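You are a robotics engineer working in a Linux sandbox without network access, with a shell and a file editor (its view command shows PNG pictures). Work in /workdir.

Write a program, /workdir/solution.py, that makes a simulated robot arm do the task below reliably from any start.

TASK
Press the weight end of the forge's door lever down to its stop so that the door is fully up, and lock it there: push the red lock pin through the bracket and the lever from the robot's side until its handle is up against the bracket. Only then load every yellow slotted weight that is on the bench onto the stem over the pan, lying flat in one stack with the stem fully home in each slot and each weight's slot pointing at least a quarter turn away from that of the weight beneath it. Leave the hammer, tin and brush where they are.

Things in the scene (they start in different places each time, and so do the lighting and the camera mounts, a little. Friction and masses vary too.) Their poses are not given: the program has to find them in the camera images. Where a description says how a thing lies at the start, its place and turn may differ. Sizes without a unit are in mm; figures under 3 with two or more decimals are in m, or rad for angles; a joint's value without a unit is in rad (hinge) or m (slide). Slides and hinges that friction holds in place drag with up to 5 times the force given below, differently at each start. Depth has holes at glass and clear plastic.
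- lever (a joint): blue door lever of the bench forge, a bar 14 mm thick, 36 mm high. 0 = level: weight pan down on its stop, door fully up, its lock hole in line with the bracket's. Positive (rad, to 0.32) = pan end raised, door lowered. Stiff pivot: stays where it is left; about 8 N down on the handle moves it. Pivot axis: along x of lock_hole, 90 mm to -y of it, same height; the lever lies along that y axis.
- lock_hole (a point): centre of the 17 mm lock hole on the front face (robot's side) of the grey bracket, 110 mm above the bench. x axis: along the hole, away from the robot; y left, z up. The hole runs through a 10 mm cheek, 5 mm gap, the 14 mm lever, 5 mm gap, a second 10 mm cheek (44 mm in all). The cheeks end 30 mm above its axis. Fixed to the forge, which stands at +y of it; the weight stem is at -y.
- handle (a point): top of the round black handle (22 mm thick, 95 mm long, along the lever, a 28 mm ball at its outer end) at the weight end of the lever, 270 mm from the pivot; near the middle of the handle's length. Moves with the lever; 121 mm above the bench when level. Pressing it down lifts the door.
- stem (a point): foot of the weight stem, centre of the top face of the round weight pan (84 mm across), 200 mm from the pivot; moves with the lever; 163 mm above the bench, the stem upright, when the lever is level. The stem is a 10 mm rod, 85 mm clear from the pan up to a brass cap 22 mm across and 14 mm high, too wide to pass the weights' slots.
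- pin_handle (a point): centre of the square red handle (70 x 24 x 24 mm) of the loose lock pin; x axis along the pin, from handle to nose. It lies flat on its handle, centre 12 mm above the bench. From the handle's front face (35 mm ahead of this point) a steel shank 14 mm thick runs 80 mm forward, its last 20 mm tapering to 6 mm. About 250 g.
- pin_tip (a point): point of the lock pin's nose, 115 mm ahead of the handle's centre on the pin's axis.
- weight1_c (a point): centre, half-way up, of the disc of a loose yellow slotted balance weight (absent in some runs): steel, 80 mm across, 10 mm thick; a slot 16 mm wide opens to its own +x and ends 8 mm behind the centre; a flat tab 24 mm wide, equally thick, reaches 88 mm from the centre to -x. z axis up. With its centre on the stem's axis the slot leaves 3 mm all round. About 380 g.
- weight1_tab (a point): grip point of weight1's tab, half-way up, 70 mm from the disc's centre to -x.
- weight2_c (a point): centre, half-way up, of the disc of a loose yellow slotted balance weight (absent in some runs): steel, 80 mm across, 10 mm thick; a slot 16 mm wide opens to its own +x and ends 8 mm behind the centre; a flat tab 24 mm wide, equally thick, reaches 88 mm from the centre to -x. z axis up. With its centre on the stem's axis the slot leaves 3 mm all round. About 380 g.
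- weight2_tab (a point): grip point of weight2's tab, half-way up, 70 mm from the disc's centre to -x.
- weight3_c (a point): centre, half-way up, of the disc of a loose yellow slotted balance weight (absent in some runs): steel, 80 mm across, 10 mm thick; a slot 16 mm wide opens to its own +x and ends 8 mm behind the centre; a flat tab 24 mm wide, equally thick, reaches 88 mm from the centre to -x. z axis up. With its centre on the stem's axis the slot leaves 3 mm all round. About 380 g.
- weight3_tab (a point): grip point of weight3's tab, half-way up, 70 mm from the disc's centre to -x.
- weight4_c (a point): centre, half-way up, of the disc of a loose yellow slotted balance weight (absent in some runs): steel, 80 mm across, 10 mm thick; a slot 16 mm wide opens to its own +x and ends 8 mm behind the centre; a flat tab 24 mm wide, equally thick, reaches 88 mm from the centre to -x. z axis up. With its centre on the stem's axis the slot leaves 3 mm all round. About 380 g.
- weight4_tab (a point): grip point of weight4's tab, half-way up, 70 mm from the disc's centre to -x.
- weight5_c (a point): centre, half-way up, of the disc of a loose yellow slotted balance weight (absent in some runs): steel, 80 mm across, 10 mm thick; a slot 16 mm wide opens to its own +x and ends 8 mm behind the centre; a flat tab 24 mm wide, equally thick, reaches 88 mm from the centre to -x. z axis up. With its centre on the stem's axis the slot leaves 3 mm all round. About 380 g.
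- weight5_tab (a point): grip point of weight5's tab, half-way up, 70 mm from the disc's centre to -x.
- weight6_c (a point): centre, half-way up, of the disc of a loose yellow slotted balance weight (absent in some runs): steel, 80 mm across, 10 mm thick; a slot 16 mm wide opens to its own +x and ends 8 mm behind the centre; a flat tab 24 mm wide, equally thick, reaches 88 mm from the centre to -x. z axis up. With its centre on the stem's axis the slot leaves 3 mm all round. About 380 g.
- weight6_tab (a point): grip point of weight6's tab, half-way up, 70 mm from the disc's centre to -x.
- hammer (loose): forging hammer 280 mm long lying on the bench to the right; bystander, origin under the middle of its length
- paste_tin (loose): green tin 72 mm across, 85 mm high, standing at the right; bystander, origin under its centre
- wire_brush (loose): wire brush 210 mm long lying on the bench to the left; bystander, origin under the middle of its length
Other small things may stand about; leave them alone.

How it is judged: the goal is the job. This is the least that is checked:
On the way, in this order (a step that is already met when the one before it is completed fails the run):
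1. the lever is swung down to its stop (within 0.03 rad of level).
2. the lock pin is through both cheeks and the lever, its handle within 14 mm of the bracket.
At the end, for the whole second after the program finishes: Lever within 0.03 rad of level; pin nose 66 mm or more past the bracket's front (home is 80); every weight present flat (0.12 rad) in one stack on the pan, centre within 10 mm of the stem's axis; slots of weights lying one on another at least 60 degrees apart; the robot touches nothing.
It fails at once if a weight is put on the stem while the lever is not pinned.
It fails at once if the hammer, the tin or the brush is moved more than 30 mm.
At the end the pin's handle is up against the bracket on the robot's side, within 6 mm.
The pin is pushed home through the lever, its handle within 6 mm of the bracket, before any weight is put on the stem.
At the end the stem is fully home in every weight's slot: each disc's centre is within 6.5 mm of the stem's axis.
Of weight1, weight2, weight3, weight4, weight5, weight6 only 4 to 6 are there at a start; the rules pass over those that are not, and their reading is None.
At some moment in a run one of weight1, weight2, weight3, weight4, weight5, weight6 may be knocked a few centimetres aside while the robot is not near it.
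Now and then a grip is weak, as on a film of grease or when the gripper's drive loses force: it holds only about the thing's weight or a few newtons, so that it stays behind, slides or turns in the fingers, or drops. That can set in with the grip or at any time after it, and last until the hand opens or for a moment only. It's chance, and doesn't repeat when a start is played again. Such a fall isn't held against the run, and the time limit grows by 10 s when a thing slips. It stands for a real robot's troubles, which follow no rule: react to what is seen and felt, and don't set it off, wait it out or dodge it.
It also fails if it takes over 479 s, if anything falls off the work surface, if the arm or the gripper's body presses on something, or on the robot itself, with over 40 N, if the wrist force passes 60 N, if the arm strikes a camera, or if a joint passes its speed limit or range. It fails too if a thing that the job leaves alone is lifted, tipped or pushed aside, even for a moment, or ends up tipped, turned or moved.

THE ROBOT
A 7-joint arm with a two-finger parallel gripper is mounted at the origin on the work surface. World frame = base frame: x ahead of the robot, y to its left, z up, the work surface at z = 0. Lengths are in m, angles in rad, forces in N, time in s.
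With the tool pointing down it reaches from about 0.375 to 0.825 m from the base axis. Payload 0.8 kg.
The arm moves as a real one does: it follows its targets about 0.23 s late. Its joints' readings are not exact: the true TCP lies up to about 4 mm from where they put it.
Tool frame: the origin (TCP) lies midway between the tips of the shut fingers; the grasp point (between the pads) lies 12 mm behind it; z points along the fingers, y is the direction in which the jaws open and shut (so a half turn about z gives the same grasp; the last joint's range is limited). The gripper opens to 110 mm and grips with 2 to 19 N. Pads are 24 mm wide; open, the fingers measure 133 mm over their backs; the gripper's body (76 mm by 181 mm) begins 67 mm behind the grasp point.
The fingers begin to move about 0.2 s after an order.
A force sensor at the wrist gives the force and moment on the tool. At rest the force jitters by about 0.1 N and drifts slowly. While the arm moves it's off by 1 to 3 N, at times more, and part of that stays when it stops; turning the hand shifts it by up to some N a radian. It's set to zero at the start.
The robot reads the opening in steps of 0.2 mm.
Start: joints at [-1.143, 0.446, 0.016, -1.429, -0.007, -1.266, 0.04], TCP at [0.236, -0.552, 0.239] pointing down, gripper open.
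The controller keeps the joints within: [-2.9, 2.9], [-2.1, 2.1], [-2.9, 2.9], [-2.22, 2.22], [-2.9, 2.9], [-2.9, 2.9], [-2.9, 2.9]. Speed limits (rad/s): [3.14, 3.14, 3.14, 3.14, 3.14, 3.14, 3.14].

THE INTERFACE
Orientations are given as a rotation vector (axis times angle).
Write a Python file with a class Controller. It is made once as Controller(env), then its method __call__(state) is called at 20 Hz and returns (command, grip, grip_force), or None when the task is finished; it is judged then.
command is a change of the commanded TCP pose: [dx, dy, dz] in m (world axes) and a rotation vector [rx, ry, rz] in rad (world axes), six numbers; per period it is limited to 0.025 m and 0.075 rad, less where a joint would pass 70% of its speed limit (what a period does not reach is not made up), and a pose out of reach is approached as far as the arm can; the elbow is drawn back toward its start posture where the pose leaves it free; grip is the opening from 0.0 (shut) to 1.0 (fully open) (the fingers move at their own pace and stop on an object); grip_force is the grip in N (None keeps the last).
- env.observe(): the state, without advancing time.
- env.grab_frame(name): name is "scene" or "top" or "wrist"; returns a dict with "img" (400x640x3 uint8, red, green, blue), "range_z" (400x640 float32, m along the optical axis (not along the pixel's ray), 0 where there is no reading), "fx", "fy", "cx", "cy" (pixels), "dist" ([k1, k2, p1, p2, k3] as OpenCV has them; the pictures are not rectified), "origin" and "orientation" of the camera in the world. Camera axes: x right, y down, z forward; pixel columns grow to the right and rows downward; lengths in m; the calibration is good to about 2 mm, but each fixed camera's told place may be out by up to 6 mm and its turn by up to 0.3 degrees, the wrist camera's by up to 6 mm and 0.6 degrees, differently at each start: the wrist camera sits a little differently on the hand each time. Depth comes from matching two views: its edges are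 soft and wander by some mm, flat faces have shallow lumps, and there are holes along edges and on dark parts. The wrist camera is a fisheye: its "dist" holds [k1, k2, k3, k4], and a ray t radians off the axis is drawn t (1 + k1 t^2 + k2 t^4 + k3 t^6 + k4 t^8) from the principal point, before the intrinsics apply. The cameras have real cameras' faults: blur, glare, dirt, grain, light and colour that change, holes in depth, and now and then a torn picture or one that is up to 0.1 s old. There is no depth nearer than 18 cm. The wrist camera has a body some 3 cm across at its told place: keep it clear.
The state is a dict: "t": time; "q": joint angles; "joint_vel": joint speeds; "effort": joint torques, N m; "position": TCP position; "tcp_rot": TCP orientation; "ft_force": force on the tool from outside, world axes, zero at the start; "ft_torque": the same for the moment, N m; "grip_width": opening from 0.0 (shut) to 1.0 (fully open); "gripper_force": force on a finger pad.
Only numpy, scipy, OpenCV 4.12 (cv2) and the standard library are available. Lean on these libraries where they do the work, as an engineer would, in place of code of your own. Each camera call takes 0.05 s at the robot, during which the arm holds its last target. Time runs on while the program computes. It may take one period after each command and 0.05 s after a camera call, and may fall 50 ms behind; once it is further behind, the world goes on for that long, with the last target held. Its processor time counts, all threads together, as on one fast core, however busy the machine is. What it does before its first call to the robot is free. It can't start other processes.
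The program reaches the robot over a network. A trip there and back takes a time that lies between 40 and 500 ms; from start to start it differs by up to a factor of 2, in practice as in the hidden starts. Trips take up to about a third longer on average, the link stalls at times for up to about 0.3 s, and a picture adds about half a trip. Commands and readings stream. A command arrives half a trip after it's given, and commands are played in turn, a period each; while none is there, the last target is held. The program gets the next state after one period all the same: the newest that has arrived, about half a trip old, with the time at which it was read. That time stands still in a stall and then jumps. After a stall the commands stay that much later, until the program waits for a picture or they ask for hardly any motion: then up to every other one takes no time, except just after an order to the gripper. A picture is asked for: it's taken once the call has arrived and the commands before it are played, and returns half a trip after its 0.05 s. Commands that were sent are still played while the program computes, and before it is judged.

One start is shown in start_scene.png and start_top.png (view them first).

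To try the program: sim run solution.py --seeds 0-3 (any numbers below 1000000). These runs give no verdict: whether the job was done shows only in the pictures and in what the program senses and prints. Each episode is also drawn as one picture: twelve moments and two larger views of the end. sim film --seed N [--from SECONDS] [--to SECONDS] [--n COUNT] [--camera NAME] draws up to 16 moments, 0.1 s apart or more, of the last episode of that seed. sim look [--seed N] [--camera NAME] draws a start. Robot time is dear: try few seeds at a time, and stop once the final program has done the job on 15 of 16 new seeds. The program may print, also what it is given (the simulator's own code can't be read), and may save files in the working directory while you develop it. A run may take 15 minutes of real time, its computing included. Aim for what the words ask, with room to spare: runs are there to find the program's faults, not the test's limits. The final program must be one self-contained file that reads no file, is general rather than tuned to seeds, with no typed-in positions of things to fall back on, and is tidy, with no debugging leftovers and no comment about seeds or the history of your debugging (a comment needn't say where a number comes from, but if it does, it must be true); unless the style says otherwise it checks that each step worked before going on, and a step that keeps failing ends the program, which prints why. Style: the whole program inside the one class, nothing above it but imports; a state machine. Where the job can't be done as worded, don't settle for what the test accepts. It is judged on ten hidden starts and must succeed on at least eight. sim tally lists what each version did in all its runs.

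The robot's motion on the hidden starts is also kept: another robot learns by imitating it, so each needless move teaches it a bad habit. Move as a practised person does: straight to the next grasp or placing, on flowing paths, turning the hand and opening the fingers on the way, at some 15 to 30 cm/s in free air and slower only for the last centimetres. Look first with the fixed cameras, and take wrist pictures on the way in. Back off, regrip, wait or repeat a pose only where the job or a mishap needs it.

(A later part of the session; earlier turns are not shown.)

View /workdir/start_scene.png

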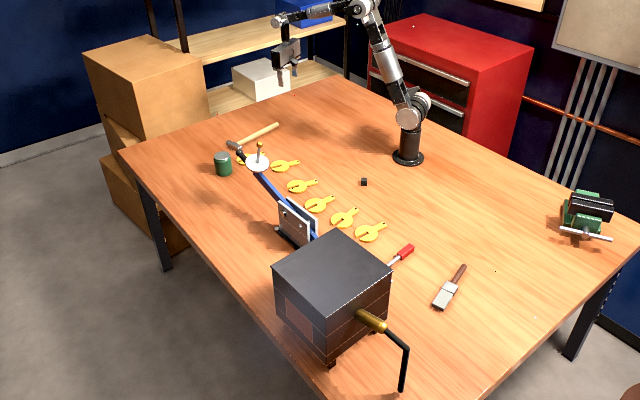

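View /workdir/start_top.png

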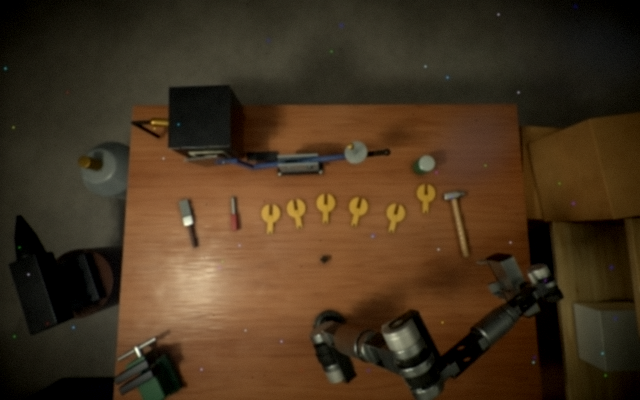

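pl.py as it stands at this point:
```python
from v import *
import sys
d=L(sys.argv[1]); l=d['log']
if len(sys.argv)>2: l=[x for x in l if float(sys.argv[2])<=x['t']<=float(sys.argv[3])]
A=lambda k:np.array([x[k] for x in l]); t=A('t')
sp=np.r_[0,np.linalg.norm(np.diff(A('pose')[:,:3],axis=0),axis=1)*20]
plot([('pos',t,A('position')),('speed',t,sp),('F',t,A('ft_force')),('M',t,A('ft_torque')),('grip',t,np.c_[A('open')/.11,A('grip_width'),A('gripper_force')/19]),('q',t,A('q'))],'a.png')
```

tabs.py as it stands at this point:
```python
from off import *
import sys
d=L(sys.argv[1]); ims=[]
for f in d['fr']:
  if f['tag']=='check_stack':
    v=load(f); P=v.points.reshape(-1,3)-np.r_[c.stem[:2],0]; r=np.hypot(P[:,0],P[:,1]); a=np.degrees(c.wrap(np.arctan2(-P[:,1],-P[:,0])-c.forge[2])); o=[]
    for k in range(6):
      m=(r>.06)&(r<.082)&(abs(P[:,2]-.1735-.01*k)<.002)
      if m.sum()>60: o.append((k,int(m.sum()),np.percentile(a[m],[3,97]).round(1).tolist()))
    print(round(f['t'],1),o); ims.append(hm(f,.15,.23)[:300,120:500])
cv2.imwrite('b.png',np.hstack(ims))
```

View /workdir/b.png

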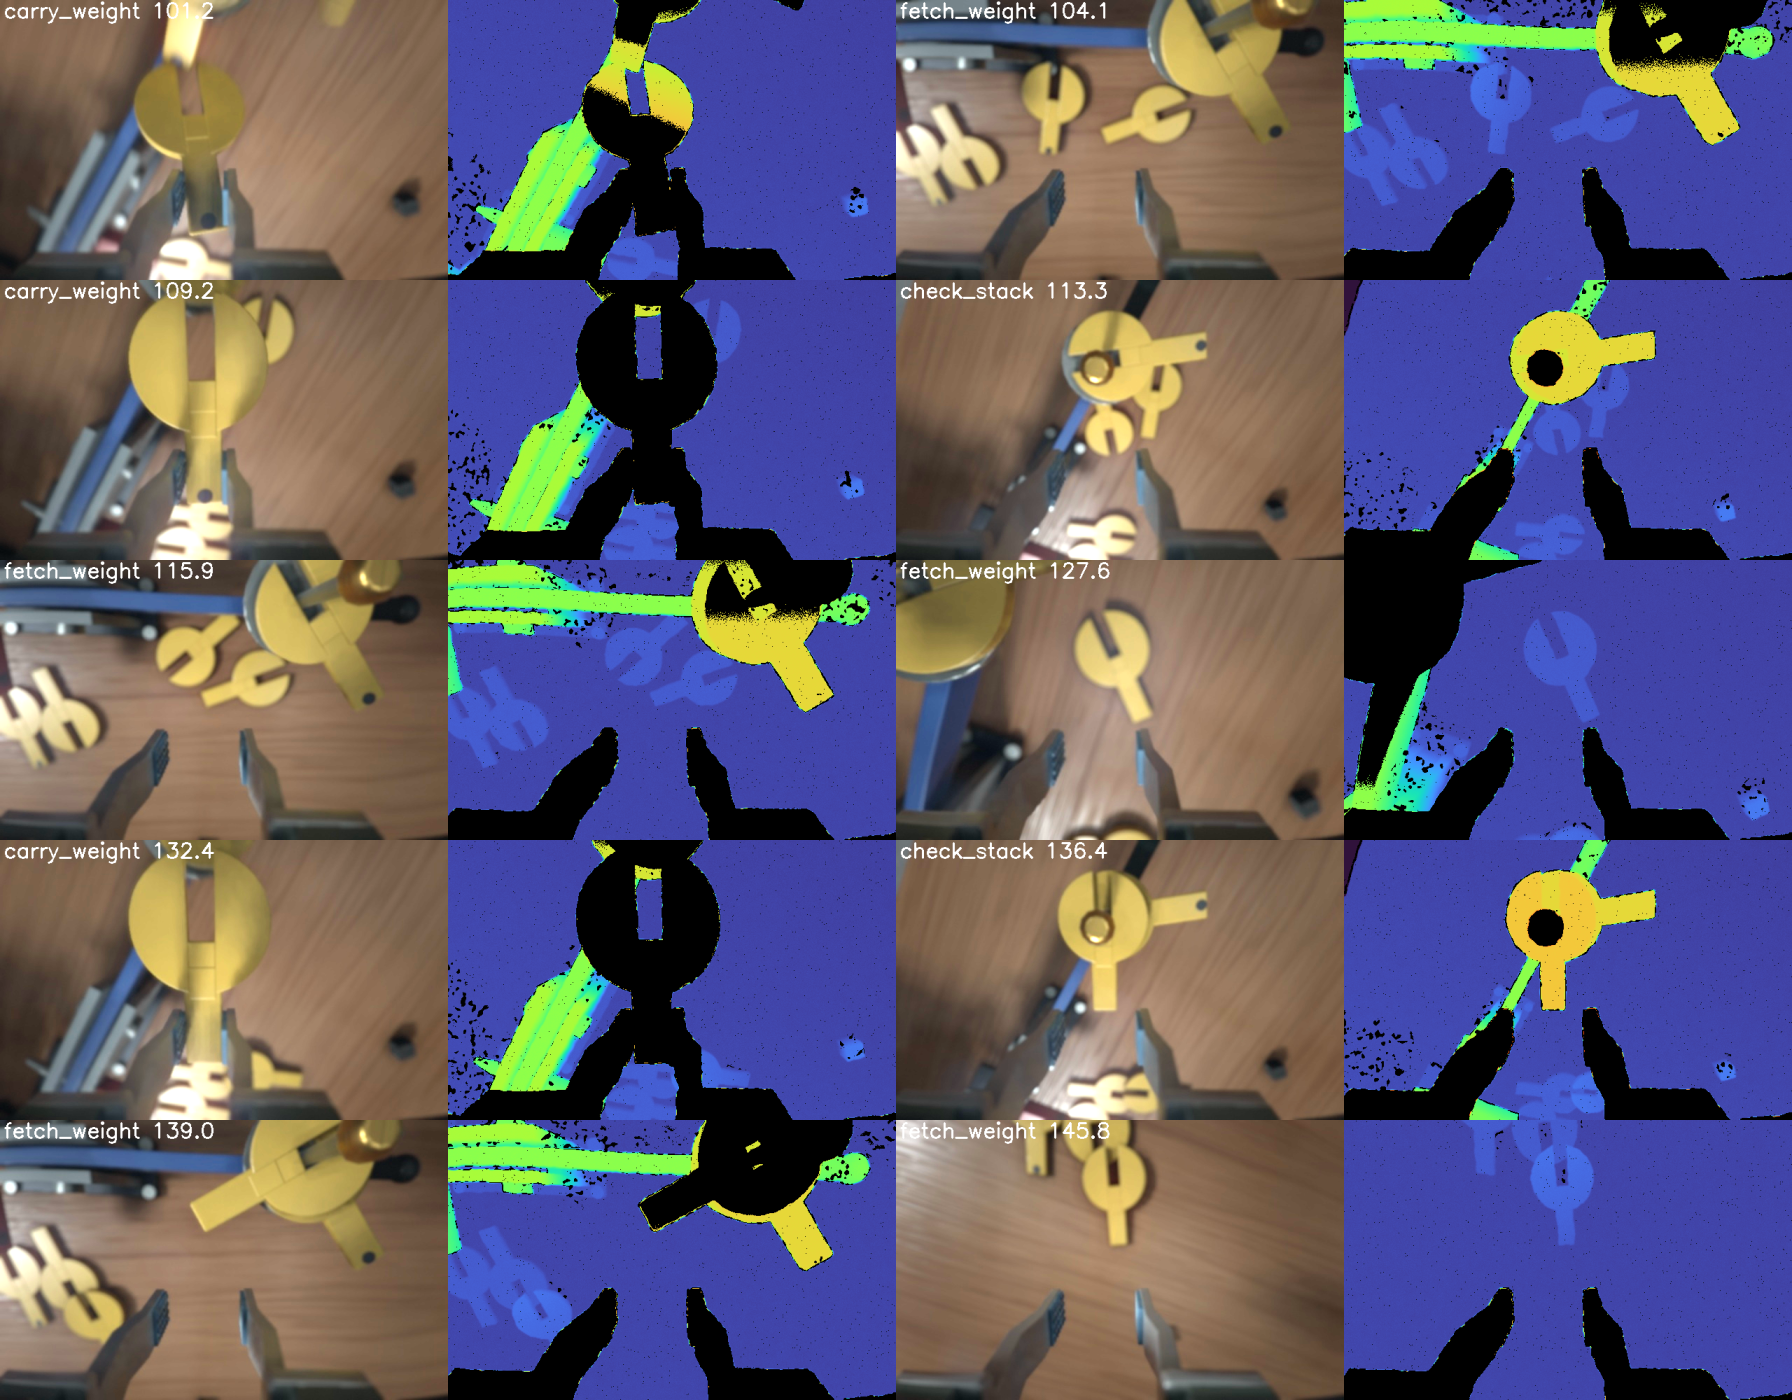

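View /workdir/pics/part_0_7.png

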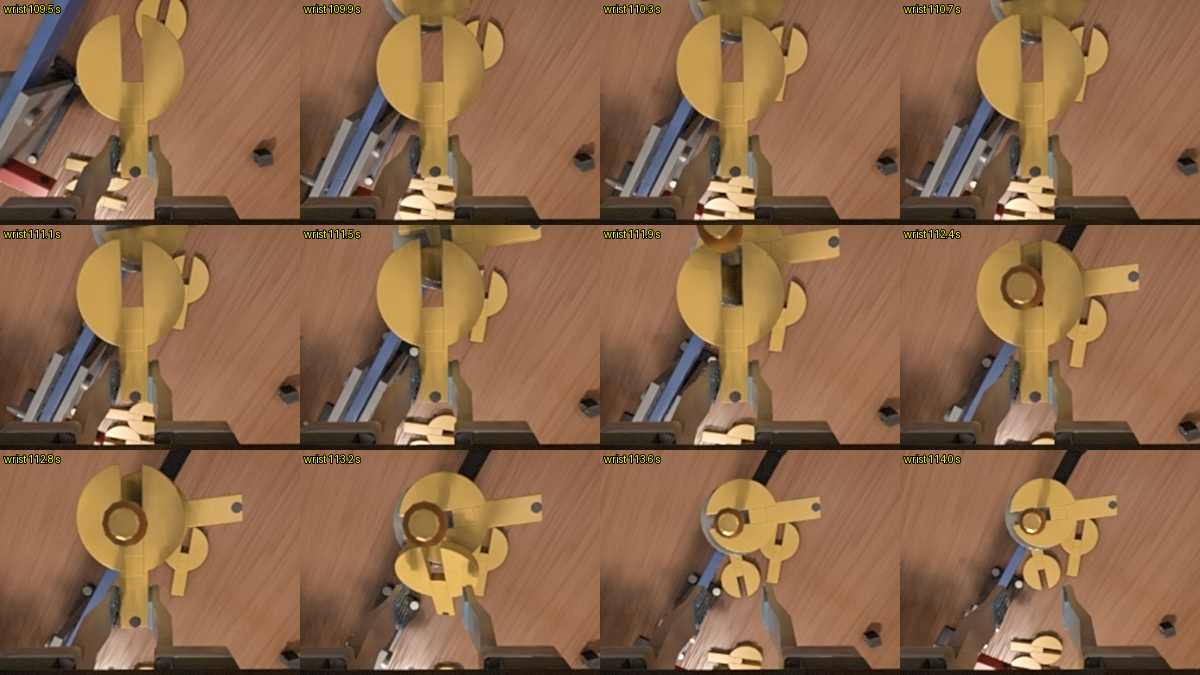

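```bash
cd /workdir; sim film --seed 7 --from 57.5 --to 62.5 --n 16 --camera wrist; cp pics/part_*_7.png /tmp/ ; sim film --seed 7 --from 86 --to 90 --n 16 --camera wrist; ls -t pics | head -3; python3 pl.py r006d 55 104; python3 tabs.py r006d
```

```text
picture: /workdir/pics/part_1_7.png
picture: /workdir/pics/part_2_7.png
part_2_7.png
part_1_7.png
part_0_7.png
35.6 [(0, 1098, [52.3, 69.0])]
48.1 [(0, 1622, [47.4, 64.1]), (1, 1084, [-69.1, -52.6])]
78.1 [(0, 127, [-57.6, 70.3]), (1, 1604, [-56.8, -39.7]), (2, 1107, [52.2, 68.6])]
113.3 [(0, 1232, [31.2, 48.1])]
136.4 [(0, 1251, [31.1, 48.1]), (1, 914, [-69.0, -52.2])]
155.1 [(0, 1232, [31.1, 48.1]), (2, 955, [-68.6, -52.2])]
```

View /workdir/pics/part_1_7.png

View /workdir/pics/part_2_7.png

View /workdir/a.png

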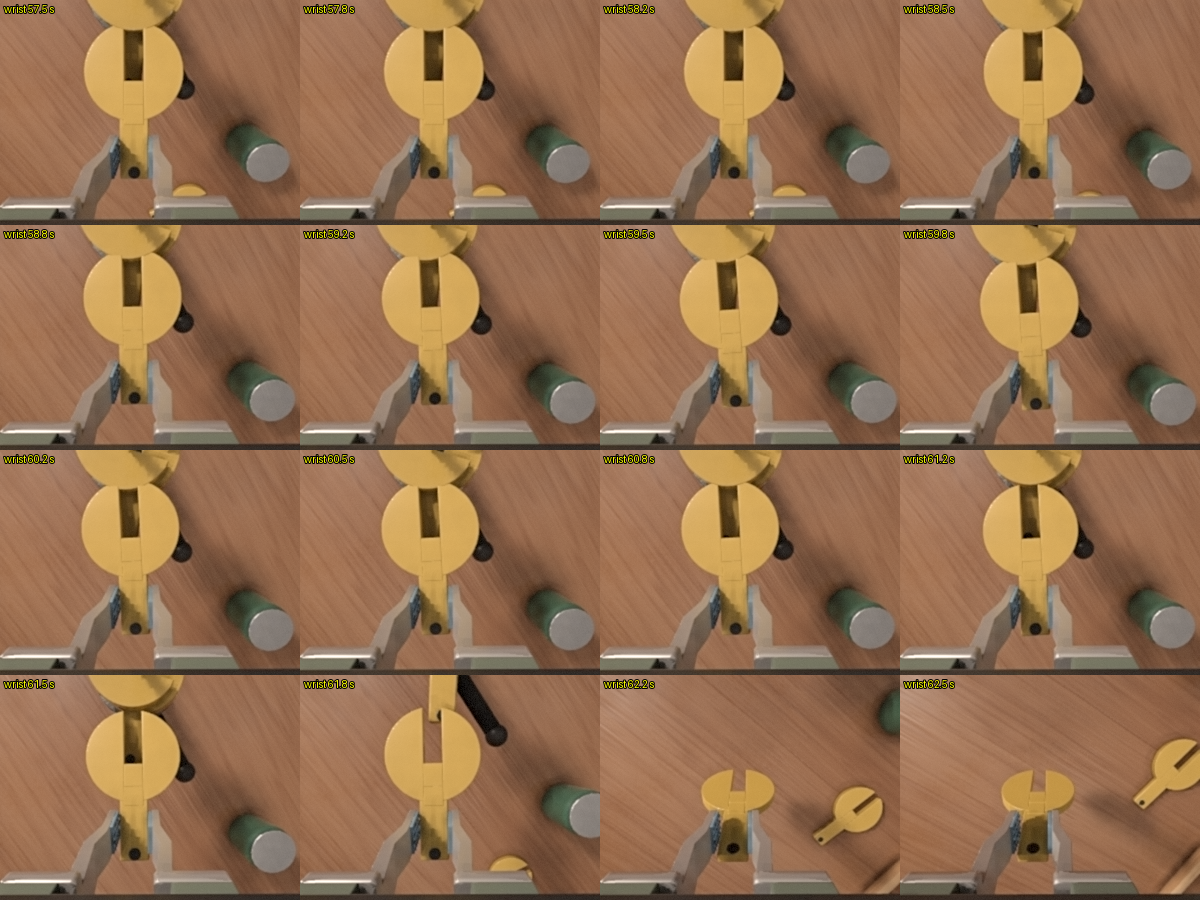

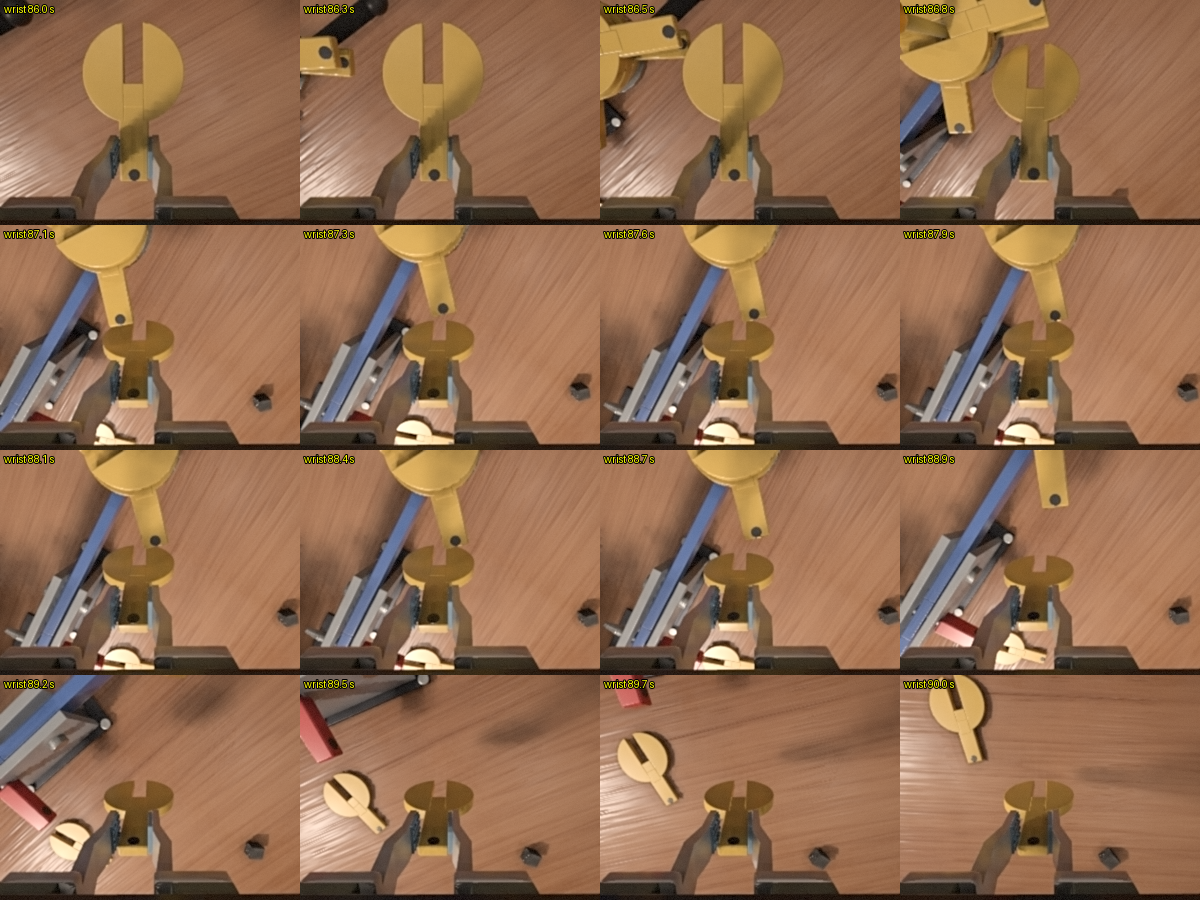

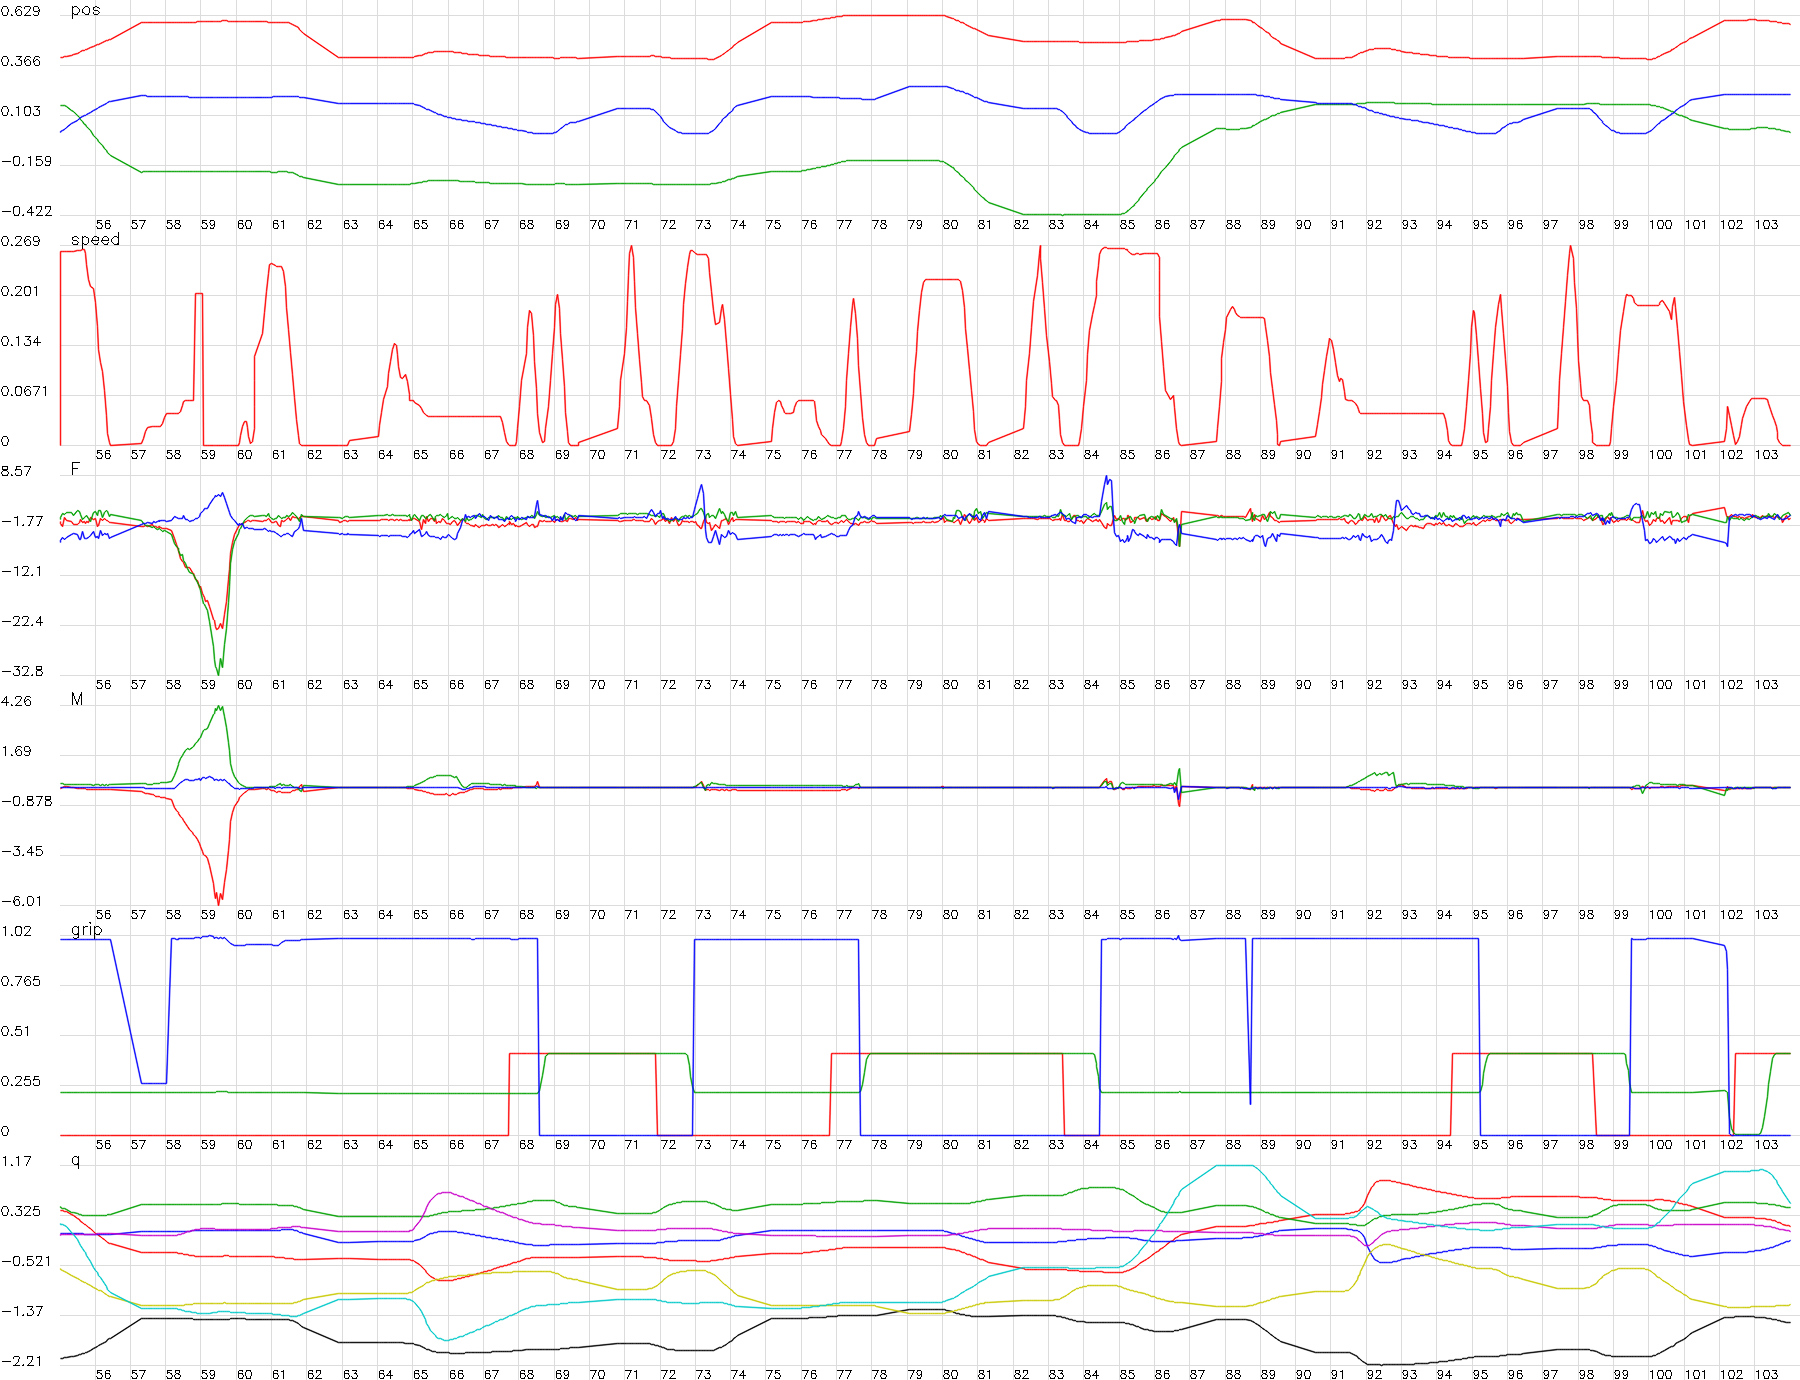

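```bash
cd /workdir; cat solution.py > probe.py; cat >> probe.py <<'E'

Base=Controller
class Controller(Base):
    def fetch_pin(s):
        yaw=s.forge[2]-1.05; s.opening=.024
        for z in (.164,):
            P=lambda d,zz=z:s.pose_at(np.r_[s.stem[:2],zz]-d*s.heading(yaw),yaw)
            yield from s.move((P(.09,.25),.2,.02),(P(.07),.1,0)); yield from s.hold(20); f0=s.state['ft_force']
            for i,d in enumerate(np.arange(.07,.022,-.0003)):
                yield P(d)
                f=s.state['ft_force']-f0
                if i%8==0: print(round((s.stem-s.state['position'])@s.heading(yaw)*1e3,1),f.round(1))
                if np.linalg.norm(f)>5: break
            yield from s.move((P(.08),.05,0),limit=50)
        return None
E
sim run probe.py --seeds 3
```

```text
seed 3: ran (26.12 s, 0.98 s of it while the program computed)
  peaks (forces smoothed over 0.04 s; joint_speed as a share of its limit): {'wrist_N': 20.74, 'joint_speed': 0.26}
  printed:
    69.3 [0. 0. 0.]
    69.7 [ 0.2 -0.  -0.1]
    69.1 [ 0.5 -0.1  0.2]
    67.2 [0.3 0.  0.6]
    64.1 [-0.   0.1  0. ]
    61.8 [0.1 0.3 0. ]
    59.0 [0.3 0.3 0.1]
    56.5 [ 0.4  0.6 -0. ]
    54.3 [ 0.9 -0.2  0.3]
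    51.7 [ 0.7  0.2 -0. ]
    49.4 [ 0.7 -0.1  0. ]
    47.0 [ 0.3 -0.   0.2]
    44.6 [0.8 0.1 0.2]
    42.3 [0.1 0.1 0.1]
    39.8 [ 0.3  0.  -0.1]
    37.3 [ 0.5  0.1 -0.2]
    35.0 [ 0.6 -0.   0.3]
    32.6 [0.7 0.1 0.3]
    30.2 [0.4 0.2 0.3]
    27.7 [0.4 0.1 0.4]
    26.2 [-1.1  2.5  2.7]
seed 3 drawn, picture: /workdir/pics/film_22_3.png
1 run
```

```bash
cd /workdir; ls; cat inject; cat top.py mot.py; sed -n 1,75p sta.py
```

```text
a.png
b.png
c.png
d
dbg.py
dev.py
ed.py
ex1.py
fake.py
find.py
fr.py
go.sh
gr.py
grab.py
head.py
inject
mk.sh
mot.py
off.py
pics
pl.py
probe.py
solution.py
sta.py
start_scene.png
start_top.png
t1.py
t2.py
t3.py
t4.py
t5.py
t6.py
t7.py
t8.py
t9.py
tabs.py
top.py
v.py
vis.py
1
    """Lowers the forge's door lever, pins it, and stacks the slotted weights on its stem.

    A state machine: each state is a generator that yields one hand pose per period and
    returns the name of the next state. A pose is (x, y, z, yaw, pitch) with z taken from
    the bench as the wrist camera sees it. In the hand's frame x points to the camera's
    side and z up; at zero pitch the fingers point straight down.
    """

    PERIOD = 0.05
    CELL = 0.002                            # cell of the plan views
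    OPENING = 0.110
    AJAR = 0.046                            # opening with which things are approached and let go
    GRIP_FORCE = 19.0
    REACH = (0.385, 0.80)
    FAST, SLOW, CREEP = 0.28, 0.06, 0.02    # m/s
    ACCELERATION = 0.7
    LEVER_ARM = 0.22                        # m of path that one radian of turning counts as
    SAG = 0.0004                            # the arm settles this much below its target
    LOAD_SAG = 0.0008                       # and this much more with a thing in the hand

    CAMERA_AT = np.array([0.0711, -0.0114, 0.1513])     # nominal wrist camera mount, hand's frame
    CAMERA_TURN = Rotation.from_rotvec([np.pi, 0, 0]) * Rotation.from_rotvec([-0.2124, -0.2104, 1.5611])
    FLIP = Rotation.from_rotvec([np.pi, 0, 0])          # between the hand's frame and the tool frame

    HOLE_Z, PAN_Z, CAP_Z, THICK = 0.110, 0.163, 0.262, 0.010
    HOLE = np.array([-0.022, 0.090, 0.0])   # from the pivot
    STEM = np.array([0.0, -0.200, 0.053])
    PRESS = np.array([0.0, -0.282, 0.011])
    PIN_GRIP = np.array([0.012, 0.0, -0.009])           # TCP from the centre of the pin's handle
    TAB_GRIP = np.array([-0.063, 0.0, -0.009])          # TCP from the centre of a weight's top face
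    PADS = np.array([0.0, 0.0, 0.005])                  # about here a thing turns in the fingers
    SLOT_YAW = np.radians(60)               # slots point this far to the left and right in turn
    HOME = 0.002                            # a disc's centre goes this far past the stem's axis
    FEWEST = 4                              # weights on the bench at a start
    TRIES = 5

    def __init__(self, env):
        self.env = env
        self.rays = {}
        self.make_outlines()
        self.state = env.observe()
        self.lift = 0.0                     # true height of the TCP less the height that is read
        self.pose = self.measured_pose(0.0) + [0, 0, 0.0012, 0, 0]
        self.hand = self.turn_of(self.pose)
        self.mount = np.zeros(4)            # the fingers' shift and turn as the wrist camera sees them
        self.depth_scale = 1.0
        self.opening, self.grip_force = self.OPENING, self.GRIP_FORCE
        self.forge = self.stem = self.pin = self.clutter = None
        self.weights, self.stack, self.total = [], [], 0
        self.sites = []                     # where things lay at the start: room to put one down
        self.tried = []                     # where the top camera has already sent a search
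        self.held = self.slot_yaw = None
        self.pinned = False
        self.setbacks = {}
        self.routine = self.survey()

    def __call__(self, state):
        self.state = state
        while True:
            try:
                pose = next(self.routine)
                break
            except StopIteration as end:
                if end.value is None:
                    return None
                self.routine = getattr(self, end.value)()
        hand = self.turn_of(pose)
        command = np.r_[pose[:3] - self.pose[:3], (hand * self.hand.inv()).as_rotvec()]
        self.pose, self.hand = np.array(pose), hand
        return command, self.opening / self.OPENING, self.grip_force

    def setback(self, why, then):
        """Go on to the state that mends a failed step, or stop if it keeps failing."""
        key = (why, len(self.stack))
        self.setbacks[key] = self.setbacks.get(key, 0) + 1
        if self.setbacks[key] > self.TRIES:
            print(f"Giving up: {why}, {self.setbacks[key]} times.")
            return "give_up"
        print(f"{self.state['t']:.1f} s: {why}")
        return then


    # ------------------------------------------------------------------ motion

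    def turn_of(self, pose):
        return Rotation.from_euler("ZY", pose[3:]) * self.FLIP

    def measured_pose(self, near_yaw):
        yaw, pitch, _ = (Rotation.from_rotvec(self.state["tcp_rot"]) * self.FLIP).as_euler("ZYX")
        return np.r_[self.state["position"] + [0, 0, self.lift], near_yaw + self.wrap(yaw - near_yaw), pitch]

    def pose_at(self, at, yaw, pitch=0.0):
        """A pose, with the yaw kept within the last joint's range."""
        bearing = np.arctan2(at[1], at[0])
        return np.r_[at, bearing + np.clip(self.wrap(yaw - bearing), -2.8, 2.8), pitch]

    def holding_at(self, at, yaw, droop=0.0):
        """The pose that puts the held thing at a place."""
        pitch = droop - self.held.droop
        return self.pose_at(at - self.place(self.held.at, 0, yaw, pitch) + [0, 0, self.SAG], yaw, pitch)

    @staticmethod
    def shifted(pose, offset):
        return pose + np.r_[offset, 0, 0]

    def curve(self, legs):
        """Poses and speeds along legs (end pose, speed, rounding of the corner at its end)."""
        scale = np.r_[1, 1, 1, self.LEVER_ARM, self.LEVER_ARM]
        knots = np.array([self.pose] + [leg[0] for leg in legs]) * scale
        lengths = np.linalg.norm(np.diff(knots, axis=0), axis=1) + 1e-9
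        poses, speeds, start = [], [], knots[0]
        for i, (_, speed, rounding) in enumerate(legs):
            corner = before = after = knots[i + 1]
            if i + 1 < len(legs):
                back = min(rounding, lengths[i] * (0.5 if i else 0.8))
                ahead = min(rounding, lengths[i + 1] * (0.5 if i + 2 < len(legs) else 0.8))
                before = corner + (knots[i] - corner) * back / lengths[i]
                after = corner + (knots[i + 2] - corner) * ahead / lengths[i + 1]
            u = np.linspace(0, 1, 41)[1:, None]
            poses += [start + (before - start) * u, (1 - u) ** 2 * before + 2 * u * (1 - u) * corner + u ** 2 * after]
            speeds += [np.full(40, speed), np.linspace(speed, legs[min(i + 1, len(legs) - 1)][1], 40)]
            start = after
        poses, speeds = np.vstack([knots[0], *poses]), np.r_[0, np.concatenate(speeds)]
        run = np.r_[0, np.cumsum(np.linalg.norm(np.diff(poses, axis=0), axis=1))]
        even = np.linspace(0, run[-1], max(int(run[-1] / 0.001), 4))
        return np.c_[tuple(np.interp(even, run, p) for p in poses.T)] / scale, np.interp(even, run, speeds), even[1]

    def timed(self, legs):
        """One pose per period along the legs, from rest to rest."""
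        poses, speeds, step = self.curve(legs)
        if step < 1e-6:
            return poses[-1:]
        bend = np.linalg.norm(np.diff(poses[:, :3], 2, axis=0), axis=1) / step ** 2
        squared = np.r_[0, np.minimum(speeds[1:-1] ** 2, 1.5 * self.ACCELERATION / (bend + 1e-6)), 0]
        ramp = 2 * self.ACCELERATION * step * np.arange(len(squared))
        squared = np.minimum.accumulate(squared - ramp) + ramp
        speeds = np.sqrt(np.maximum(np.minimum.accumulate((squared + ramp)[::-1])[::-1] - ramp, 0))
        times = np.r_[0, np.cumsum(2 * step / (speeds[1:] + speeds[:-1]))]
        ticks = np.arange(0, times[-1] + 3 * self.PERIOD, self.PERIOD)
        return np.c_[tuple(np.convolve(np.interp(ticks - self.PERIOD, times, p), [0.25, 0.5, 0.25], "valid")
                           for p in poses.T)].tolist() + [poses[-1]]

    def move(self, *legs, limit=20.0):
        """Follow the legs. Returns None, or "blocked" or "lost" if that ended the move early."""
        start = self.state["ft_force"]
        step = np.zeros(5)
        for pose in self.timed(legs):
            if np.linalg.norm(self.state["ft_force"] - start) > limit:
                yield from self.give_way()
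                return "blocked"
            if self.held and self.empty():
                for share in (0.75, 0.5, 0.25):
                    yield self.pose + share * step
                return "lost"
            step = pose - self.pose
            yield np.array(pose)
        return None

    def empty(self):
        return self.state["grip_width"] * self.OPENING < 0.015

    def hold(self, periods):
        for _ in range(periods):
            yield self.pose

    def give_way(self):
        """Bring the target back to where the arm is, so that it stops pressing."""
        here = self.measured_pose(self.pose[3])
        gap = here - self.pose
        steps = int(max(np.linalg.norm(gap[:3]) / 0.012, np.linalg.norm(gap[3:]) / 0.05)) + 1
        yield from np.linspace(self.pose, here, steps + 1)[1:]
        yield from self.hold(20)

    def look(self, settle=5):
        """Let the arm catch up, take a wrist picture, and learn the hand's true height from it."""
        yield from self.hold(settle)
        for attempt in range(4):
            view = self.wrist_view(self.env.grab_frame("wrist"))
            if view is not None and not settle:
                return view
            if view is not None:
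                astray = np.linalg.norm(view.tcp + [0, 0, self.lift] - self.pose[:3]) > 0.006
                if attempt or not (astray or abs(view.lift - self.lift) > (0.002 if self.lift else np.inf)):
                    self.learn_height(view)
                    if astray:
                        self.pose, self.hand = self.measured_pose(self.pose[3]), Rotation.from_rotvec(self.state["tcp_rot"])
                    return view
            yield from self.hold(8)
        return None

    def learn_height(self, view):
        self.pose[2] += view.lift - self.lift
        self.lift = view.lift

    # ------------------------------------------------------------------ keeping clear

    def obstacles(self):
        """Points on the lever, the bracket, the stack and whatever else stands tall."""
        line = lambda *corners: self.polyline(np.array(corners) / 1000, 0.012)[:, 0]
        ring = self.arc(0.042, 0, 2 * np.pi, count=20)[:, 0]
        parts = [line((-8, 250, 18), (-8, -330, 18), (-8, -330, -18), (-8, 250, -18)), ring + self.STEM,
                 line((0, -200, 50), (0, -200, 150)), ring / 3.8 + self.STEM + [0, 0, 0.099], ring / 3.8 + self.STEM + [0, 0, 0.085]]
        fixed = [line((-24, -35, z), (-24, 125, z), (24, 125, z), (24, -35, z), (-24, -35, z)) for z in range(-90, 31, 20)]
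        if self.pinned:
            fixed += [line((-22, 78, z), (-92, 78, z), (-92, 102, z), (-22, 102, z)) for z in (-12, 12)]
        points = [self.on_lever(np.vstack(parts), self.forge), self.on_lever(np.vstack(fixed), self.forge * [1, 1, 1, 0])]
        points += [self.place(np.vstack([ring, self.tab[::2, 0]]), weight.at, weight.yaw) for weight in self.stack]
        return np.vstack(points + [self.clutter])

    def clearance(self, poses, points, opening=None):
        """Least distance from the points to the hand, and to what it holds, at any of the poses."""
        half = (opening or max(self.opening, 0.024)) / 2
        boxes = [((-0.012, half, 0), (0.012, half + 0.011, 0.08)), ((-0.012, -half - 0.011, 0), (0.012, -half, 0.08)),
                 ((-0.038, -0.091, 0.079), (0.038, 0.091, 0.4)), ((0.038, -0.03, 0.132), (0.09, 0.008, 0.2))]
        if self.held and not self.held.turn:
            sizes = {"weight": [((-0.04, -0.022, -0.01), (0.04, 0.022, 0)), ((-0.022, -0.04, -0.01), (0.022, 0.04, 0))],
                     "pin": [((-0.035, -0.012, -0.012), (0.115, 0.012, 0.012))]}[self.held.kind]
            for box in sizes:
                corners = self.place(box, self.held.at, 0, self.held.droop)
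                boxes.append((corners.min(0), corners.max(0)))
        boxes, poses = np.array(boxes), np.atleast_2d(poses)
        turns = Rotation.from_euler("ZY", poses[:, 3:]).as_matrix()
        local = (points[None] - poses[:, None, :3]) @ turns
        local = local[(abs(local[..., :2]) < 0.14).all(2) & (local[..., 2] > -0.06)]
        beyond = abs(local[:, None] - boxes.mean(1)) - (boxes[:, 1] - boxes[:, 0]) / 2
        distance = np.linalg.norm(np.maximum(beyond, 0), axis=2) + np.minimum(beyond.max(2), 0)
        return distance.min(initial=0.03)

    def route(self, goal, leave=(0, 0, 0), arrive=(0, 0, 0)):
        """Legs of the shortest clear way to a goal, setting off and coming in along the given offsets."""
        first, last = self.shifted(self.pose, leave), self.shifted(goal, arrive)
        ways = [[]]
        for share in (0.1, 0.5, 0.9):
            for rise in (None, 0.0, 0.06, 0.14):
                for back in (0.0, 0.04, 0.08):
                    via = first + share * (last - first)
                    span = np.linalg.norm(via[:2])
                    via[:2] *= max(span - back, self.REACH[0] + 0.02) / span
                    via[2] = via[2] if rise is None else max(first[2], last[2]) + rise
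                    ways.append([via])
        ways.sort(key=lambda way: np.linalg.norm(np.diff([first, *way, last], axis=0)[:, :3], axis=1).sum())
        points = self.obstacles()
        wanted = min(0.02, self.clearance([self.pose, goal], points) - 0.002)
        best = (-np.inf, None)
        for way in ways:
            corners = [first] * bool(np.any(leave)) + way + [last] * bool(np.any(arrive)) + [goal]
            legs = [(corner, self.FAST, 0.09) for corner in corners]
            poses = self.curve(legs)[0][::15]
            inside = self.REACH[0] - 0.1 * np.maximum(poses[:, 2] - 0.05, 0) - np.linalg.norm(poses[:, :2], axis=1)
            margin = self.clearance(poses, points) - max(inside.max() - max(inside[0], inside[-1], 0), 0)
            best = max(best, (margin, legs), key=lambda option: option[0])
            if margin >= wanted:
                break
        return best[1]

    def grasps(self, thing):
        """Grasps from best to worst: (TCP in the thing's frame, hand's turn and lean, opening, fit for the job).

        Those unfit for the job only serve to move the thing to where a better one is possible.
        """
        if thing.kind == "weight":
            grips = [self.TAB_GRIP, self.TAB_GRIP - [0.012, 0, 0]]
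        else:
            grips = [self.PIN_GRIP + shift for shift in ([0, 0, 0], [-0.015, 0, 0], [0, 0, 0.009], [-0.015, 0, 0.009])]
        for lean in (0.0, -0.3, -0.55):
            yield from ((grip, 0.0, lean, opening, True) for grip in grips for opening in (self.AJAR, 0.034))
        for lean in (0.0, -0.35, 0.35, -0.7, 0.7):
            if thing.kind == "weight":
                yield from ((self.TAB_GRIP * [0, 0, 1], turn, lean, 0.096, False)
                            for turn in (0, 0.75, -0.75, np.pi, 0.75 - np.pi, np.pi - 0.75))
            yield from ((grip, turn, lean, 0.036, False) for grip in grips for turn in (0, np.pi))

    def choose_grasp(self, thing, view):
        """The best grasp that is within reach and leaves room for the hand, or None."""
        step = cv2.morphologyEx(np.nan_to_num(view.height, nan=1.0), cv2.MORPH_GRADIENT, np.ones((5, 5)))
        seen = view.points[::3, ::3][step[::3, ::3] < 0.007]
        seen = seen[(np.linalg.norm(seen[:, :2] - thing.at[:2], axis=1) < 0.13) & (seen[:, 2] > 0.006)
                    & (seen[:, 2] < thing.at[2] + 0.035)]
        x, y, _ = self.place(seen - thing.at, 0, -thing.yaw).T
        own = ((abs(y) < 0.0155) & (x > -0.092)) | ((np.hypot(x, y) < 0.044) & (thing.kind == "weight"))
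        seen, tall = seen[~own], self.obstacles()
        for grip, turn, lean, opening, fit in self.grasps(thing):
            at = self.place(grip + [0, 0, 0.012 * abs(np.sin(lean))], thing.at, thing.yaw, thing.droop)
            pose = self.pose_at(at, thing.yaw + turn, thing.droop * np.cos(turn) + lean)
            pose[2] = max(pose[2], 0.001 + 0.012 * abs(np.sin(pose[4]))) + self.SAG
            up = self.place([0, 0, 1], 0, *pose[3:])
            wrist = np.linalg.norm((pose[:3] + 0.25 * up)[:2])
            if (self.REACH[0] - 0.005 + 0.03 * abs(lean) < wrist < self.REACH[1]
                    and abs(self.wrap(pose[3] - thing.yaw - turn)) < 0.2
                    and self.clearance(pose, seen, opening) > 0.001
                    and self.clearance([self.shifted(pose, k * up) for k in (0, 0.02, 0.04, 0.06)], tall, opening) > 0.006):
                inside = Rotation.from_euler("ZY", pose[3:]).inv().apply(thing.at - pose[:3] + [0, 0, self.SAG])
                held = SimpleNamespace(kind=thing.kind, at=inside * [1, 0, 1], droop=-lean, turn=turn, source=thing)
                return SimpleNamespace(pose=pose, opening=opening, held=held, fit=fit)
        return None

    def grasp(self, grasp):
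        """Come down along the fingers and shut them. Returns what went wrong, if anything."""
        self.opening, pose = grasp.opening, grasp.pose
        up = self.place([0, 0, 1], 0, *pose[3:])
        far = np.linalg.norm((self.pose - pose)[:2]) > 0.04 or np.linalg.norm((self.pose - pose)[3:]) > 0.3
        legs = self.route(self.shifted(pose, 0.06 * up)) if far else []
        trouble = yield from self.move(*legs, (self.shifted(pose, 0.035 * up), self.FAST, 0.02),
                                       (self.shifted(pose, 0.015 * up), self.FAST, 0.0), (pose, self.SLOW, 0), limit=12)
        if trouble:
            return trouble
        self.opening = 0.0
        yield from self.hold(9)
        self.held = grasp.held
        return None

    def let_go(self):
        self.opening = max(self.AJAR, self.state["grip_width"] * self.OPENING + 0.016)
        self.held = None
        yield from self.hold(6)

    # ------------------------------------------------------------------ states: the lever

    def survey(self):
        """Find the forge, the pin and the weights with the top camera."""
        view = self.top_view()
        self.forge = view and self.find_forge(view)
        if self.forge is None:
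            yield self.pose
            return self.setback("the forge is not to be seen", "survey")
        plan = self.bench_plan(view)
        self.weights, self.pin = self.find_weights(*plan), self.find_pin(*plan)
        self.total = max(len(self.weights), self.FEWEST)
        self.sites = self.weights + [self.pin] * bool(self.pin)
        tall = cv2.medianBlur(np.nan_to_num(view.height), 3) > 0.03
        points = view.points[tall & self.off_the_arm(view.points) & (view.height < 0.4)]
        across, along, _ = self.place(points - np.r_[self.forge[:2], 0], 0, -self.forge[2]).T
        points = points[((abs(across - 0.02) > 0.08) | (abs(along + 0.06) > 0.28)) & (np.linalg.norm(points, axis=1) < 0.95)]
        self.clutter = points[np.unique(np.rint(points / 0.016), axis=0, return_index=True)[1]]
        return "sight_handle"

    def over_handle(self, angle, height=0.0):
        at = self.on_lever(self.PRESS, np.r_[self.forge[:3], angle])
        return self.pose_at(at + [0, 0, height + 0.012 * np.sin(angle)], self.forge[2] - np.pi / 2)

    def sight_handle(self):
        """Measure the lever from above its handle."""
        yield from self.move(*self.route(self.over_handle(self.forge[3], 0.125)))
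        view = yield from self.look()
        forge = view and self.measure_forge(view, bracket=False)
        if forge is None:
            return self.setback("the lever's handle is not to be seen", "sight_handle")
        self.forge = forge
        return "press_lever"

    def press_lever(self):
        """Press the handle along its arc with the shut fingers until the stop is felt."""
        self.opening = 0.0
        zero, radius = self.state["ft_force"][2], -self.PRESS[1]
        angle, stop = self.forge[3] + 0.01 / radius, self.over_handle(0.0)[2]
        legs = self.timed([(self.over_handle(angle, 0.015), 0.15, 0), (self.over_handle(angle), self.SLOW, 0)])
        yield from (pose for pose in legs if pose[2] > legs[-1][2] + 0.001)
        drag = 0.0
        while angle > -0.03 / radius:
            push, above = self.state["ft_force"][2] - zero, self.measured_pose(0.0)[2] - stop
            if above > 0.003:
                drag = push
            if push > 48 or (above < 0.003 and push > max(drag, 3.0) + 4):
                break
            creep = np.interp(drag, [20, 40], [0.006, 0.002])
            angle -= np.clip(4 * (angle * radius + drag / 5000), creep, self.SLOW) * self.PERIOD / radius
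            yield self.over_handle(max(angle, 0), min(angle, 0) * radius)
        self.forge[3] = 0.0
        return "check_lever"

    def check_lever(self):
        """On the way to the pin, measure the hole and the stem and see that the lever is level."""
        spot = lambda x, y, z: self.on_lever([x, y, z - self.HOLE_Z], self.forge)
        legs = [(self.pose_at(spot(-0.07, -0.07, 0.27), self.forge[2]), self.FAST, 0)]
        if self.pose[2] < 0.2:
            legs = [(self.over_handle(0.0, 0.07), self.FAST, 0.04),
                    (self.pose_at(spot(-0.08, -0.25, 0.265), self.forge[2] - 1.05), self.FAST, 0.07)] + legs
        yield from self.move(*legs, limit=58)
        self.opening = self.AJAR
        view = yield from self.look(7)
        forge = view and self.measure_forge(view, bracket=True)
        if forge is not None:
            self.forge, view = forge, self.rescaled(view)
            forge = self.measure_forge(view, bracket=True)
        if forge is None:
            return self.setback("the bracket is not to be seen", "check_lever")
        self.learn_height(view)
        self.forge, self.stem = forge, self.on_lever(self.STEM, forge)
        if forge[3] > 0.012:
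            return self.setback("the lever is not down", "sight_handle")
```

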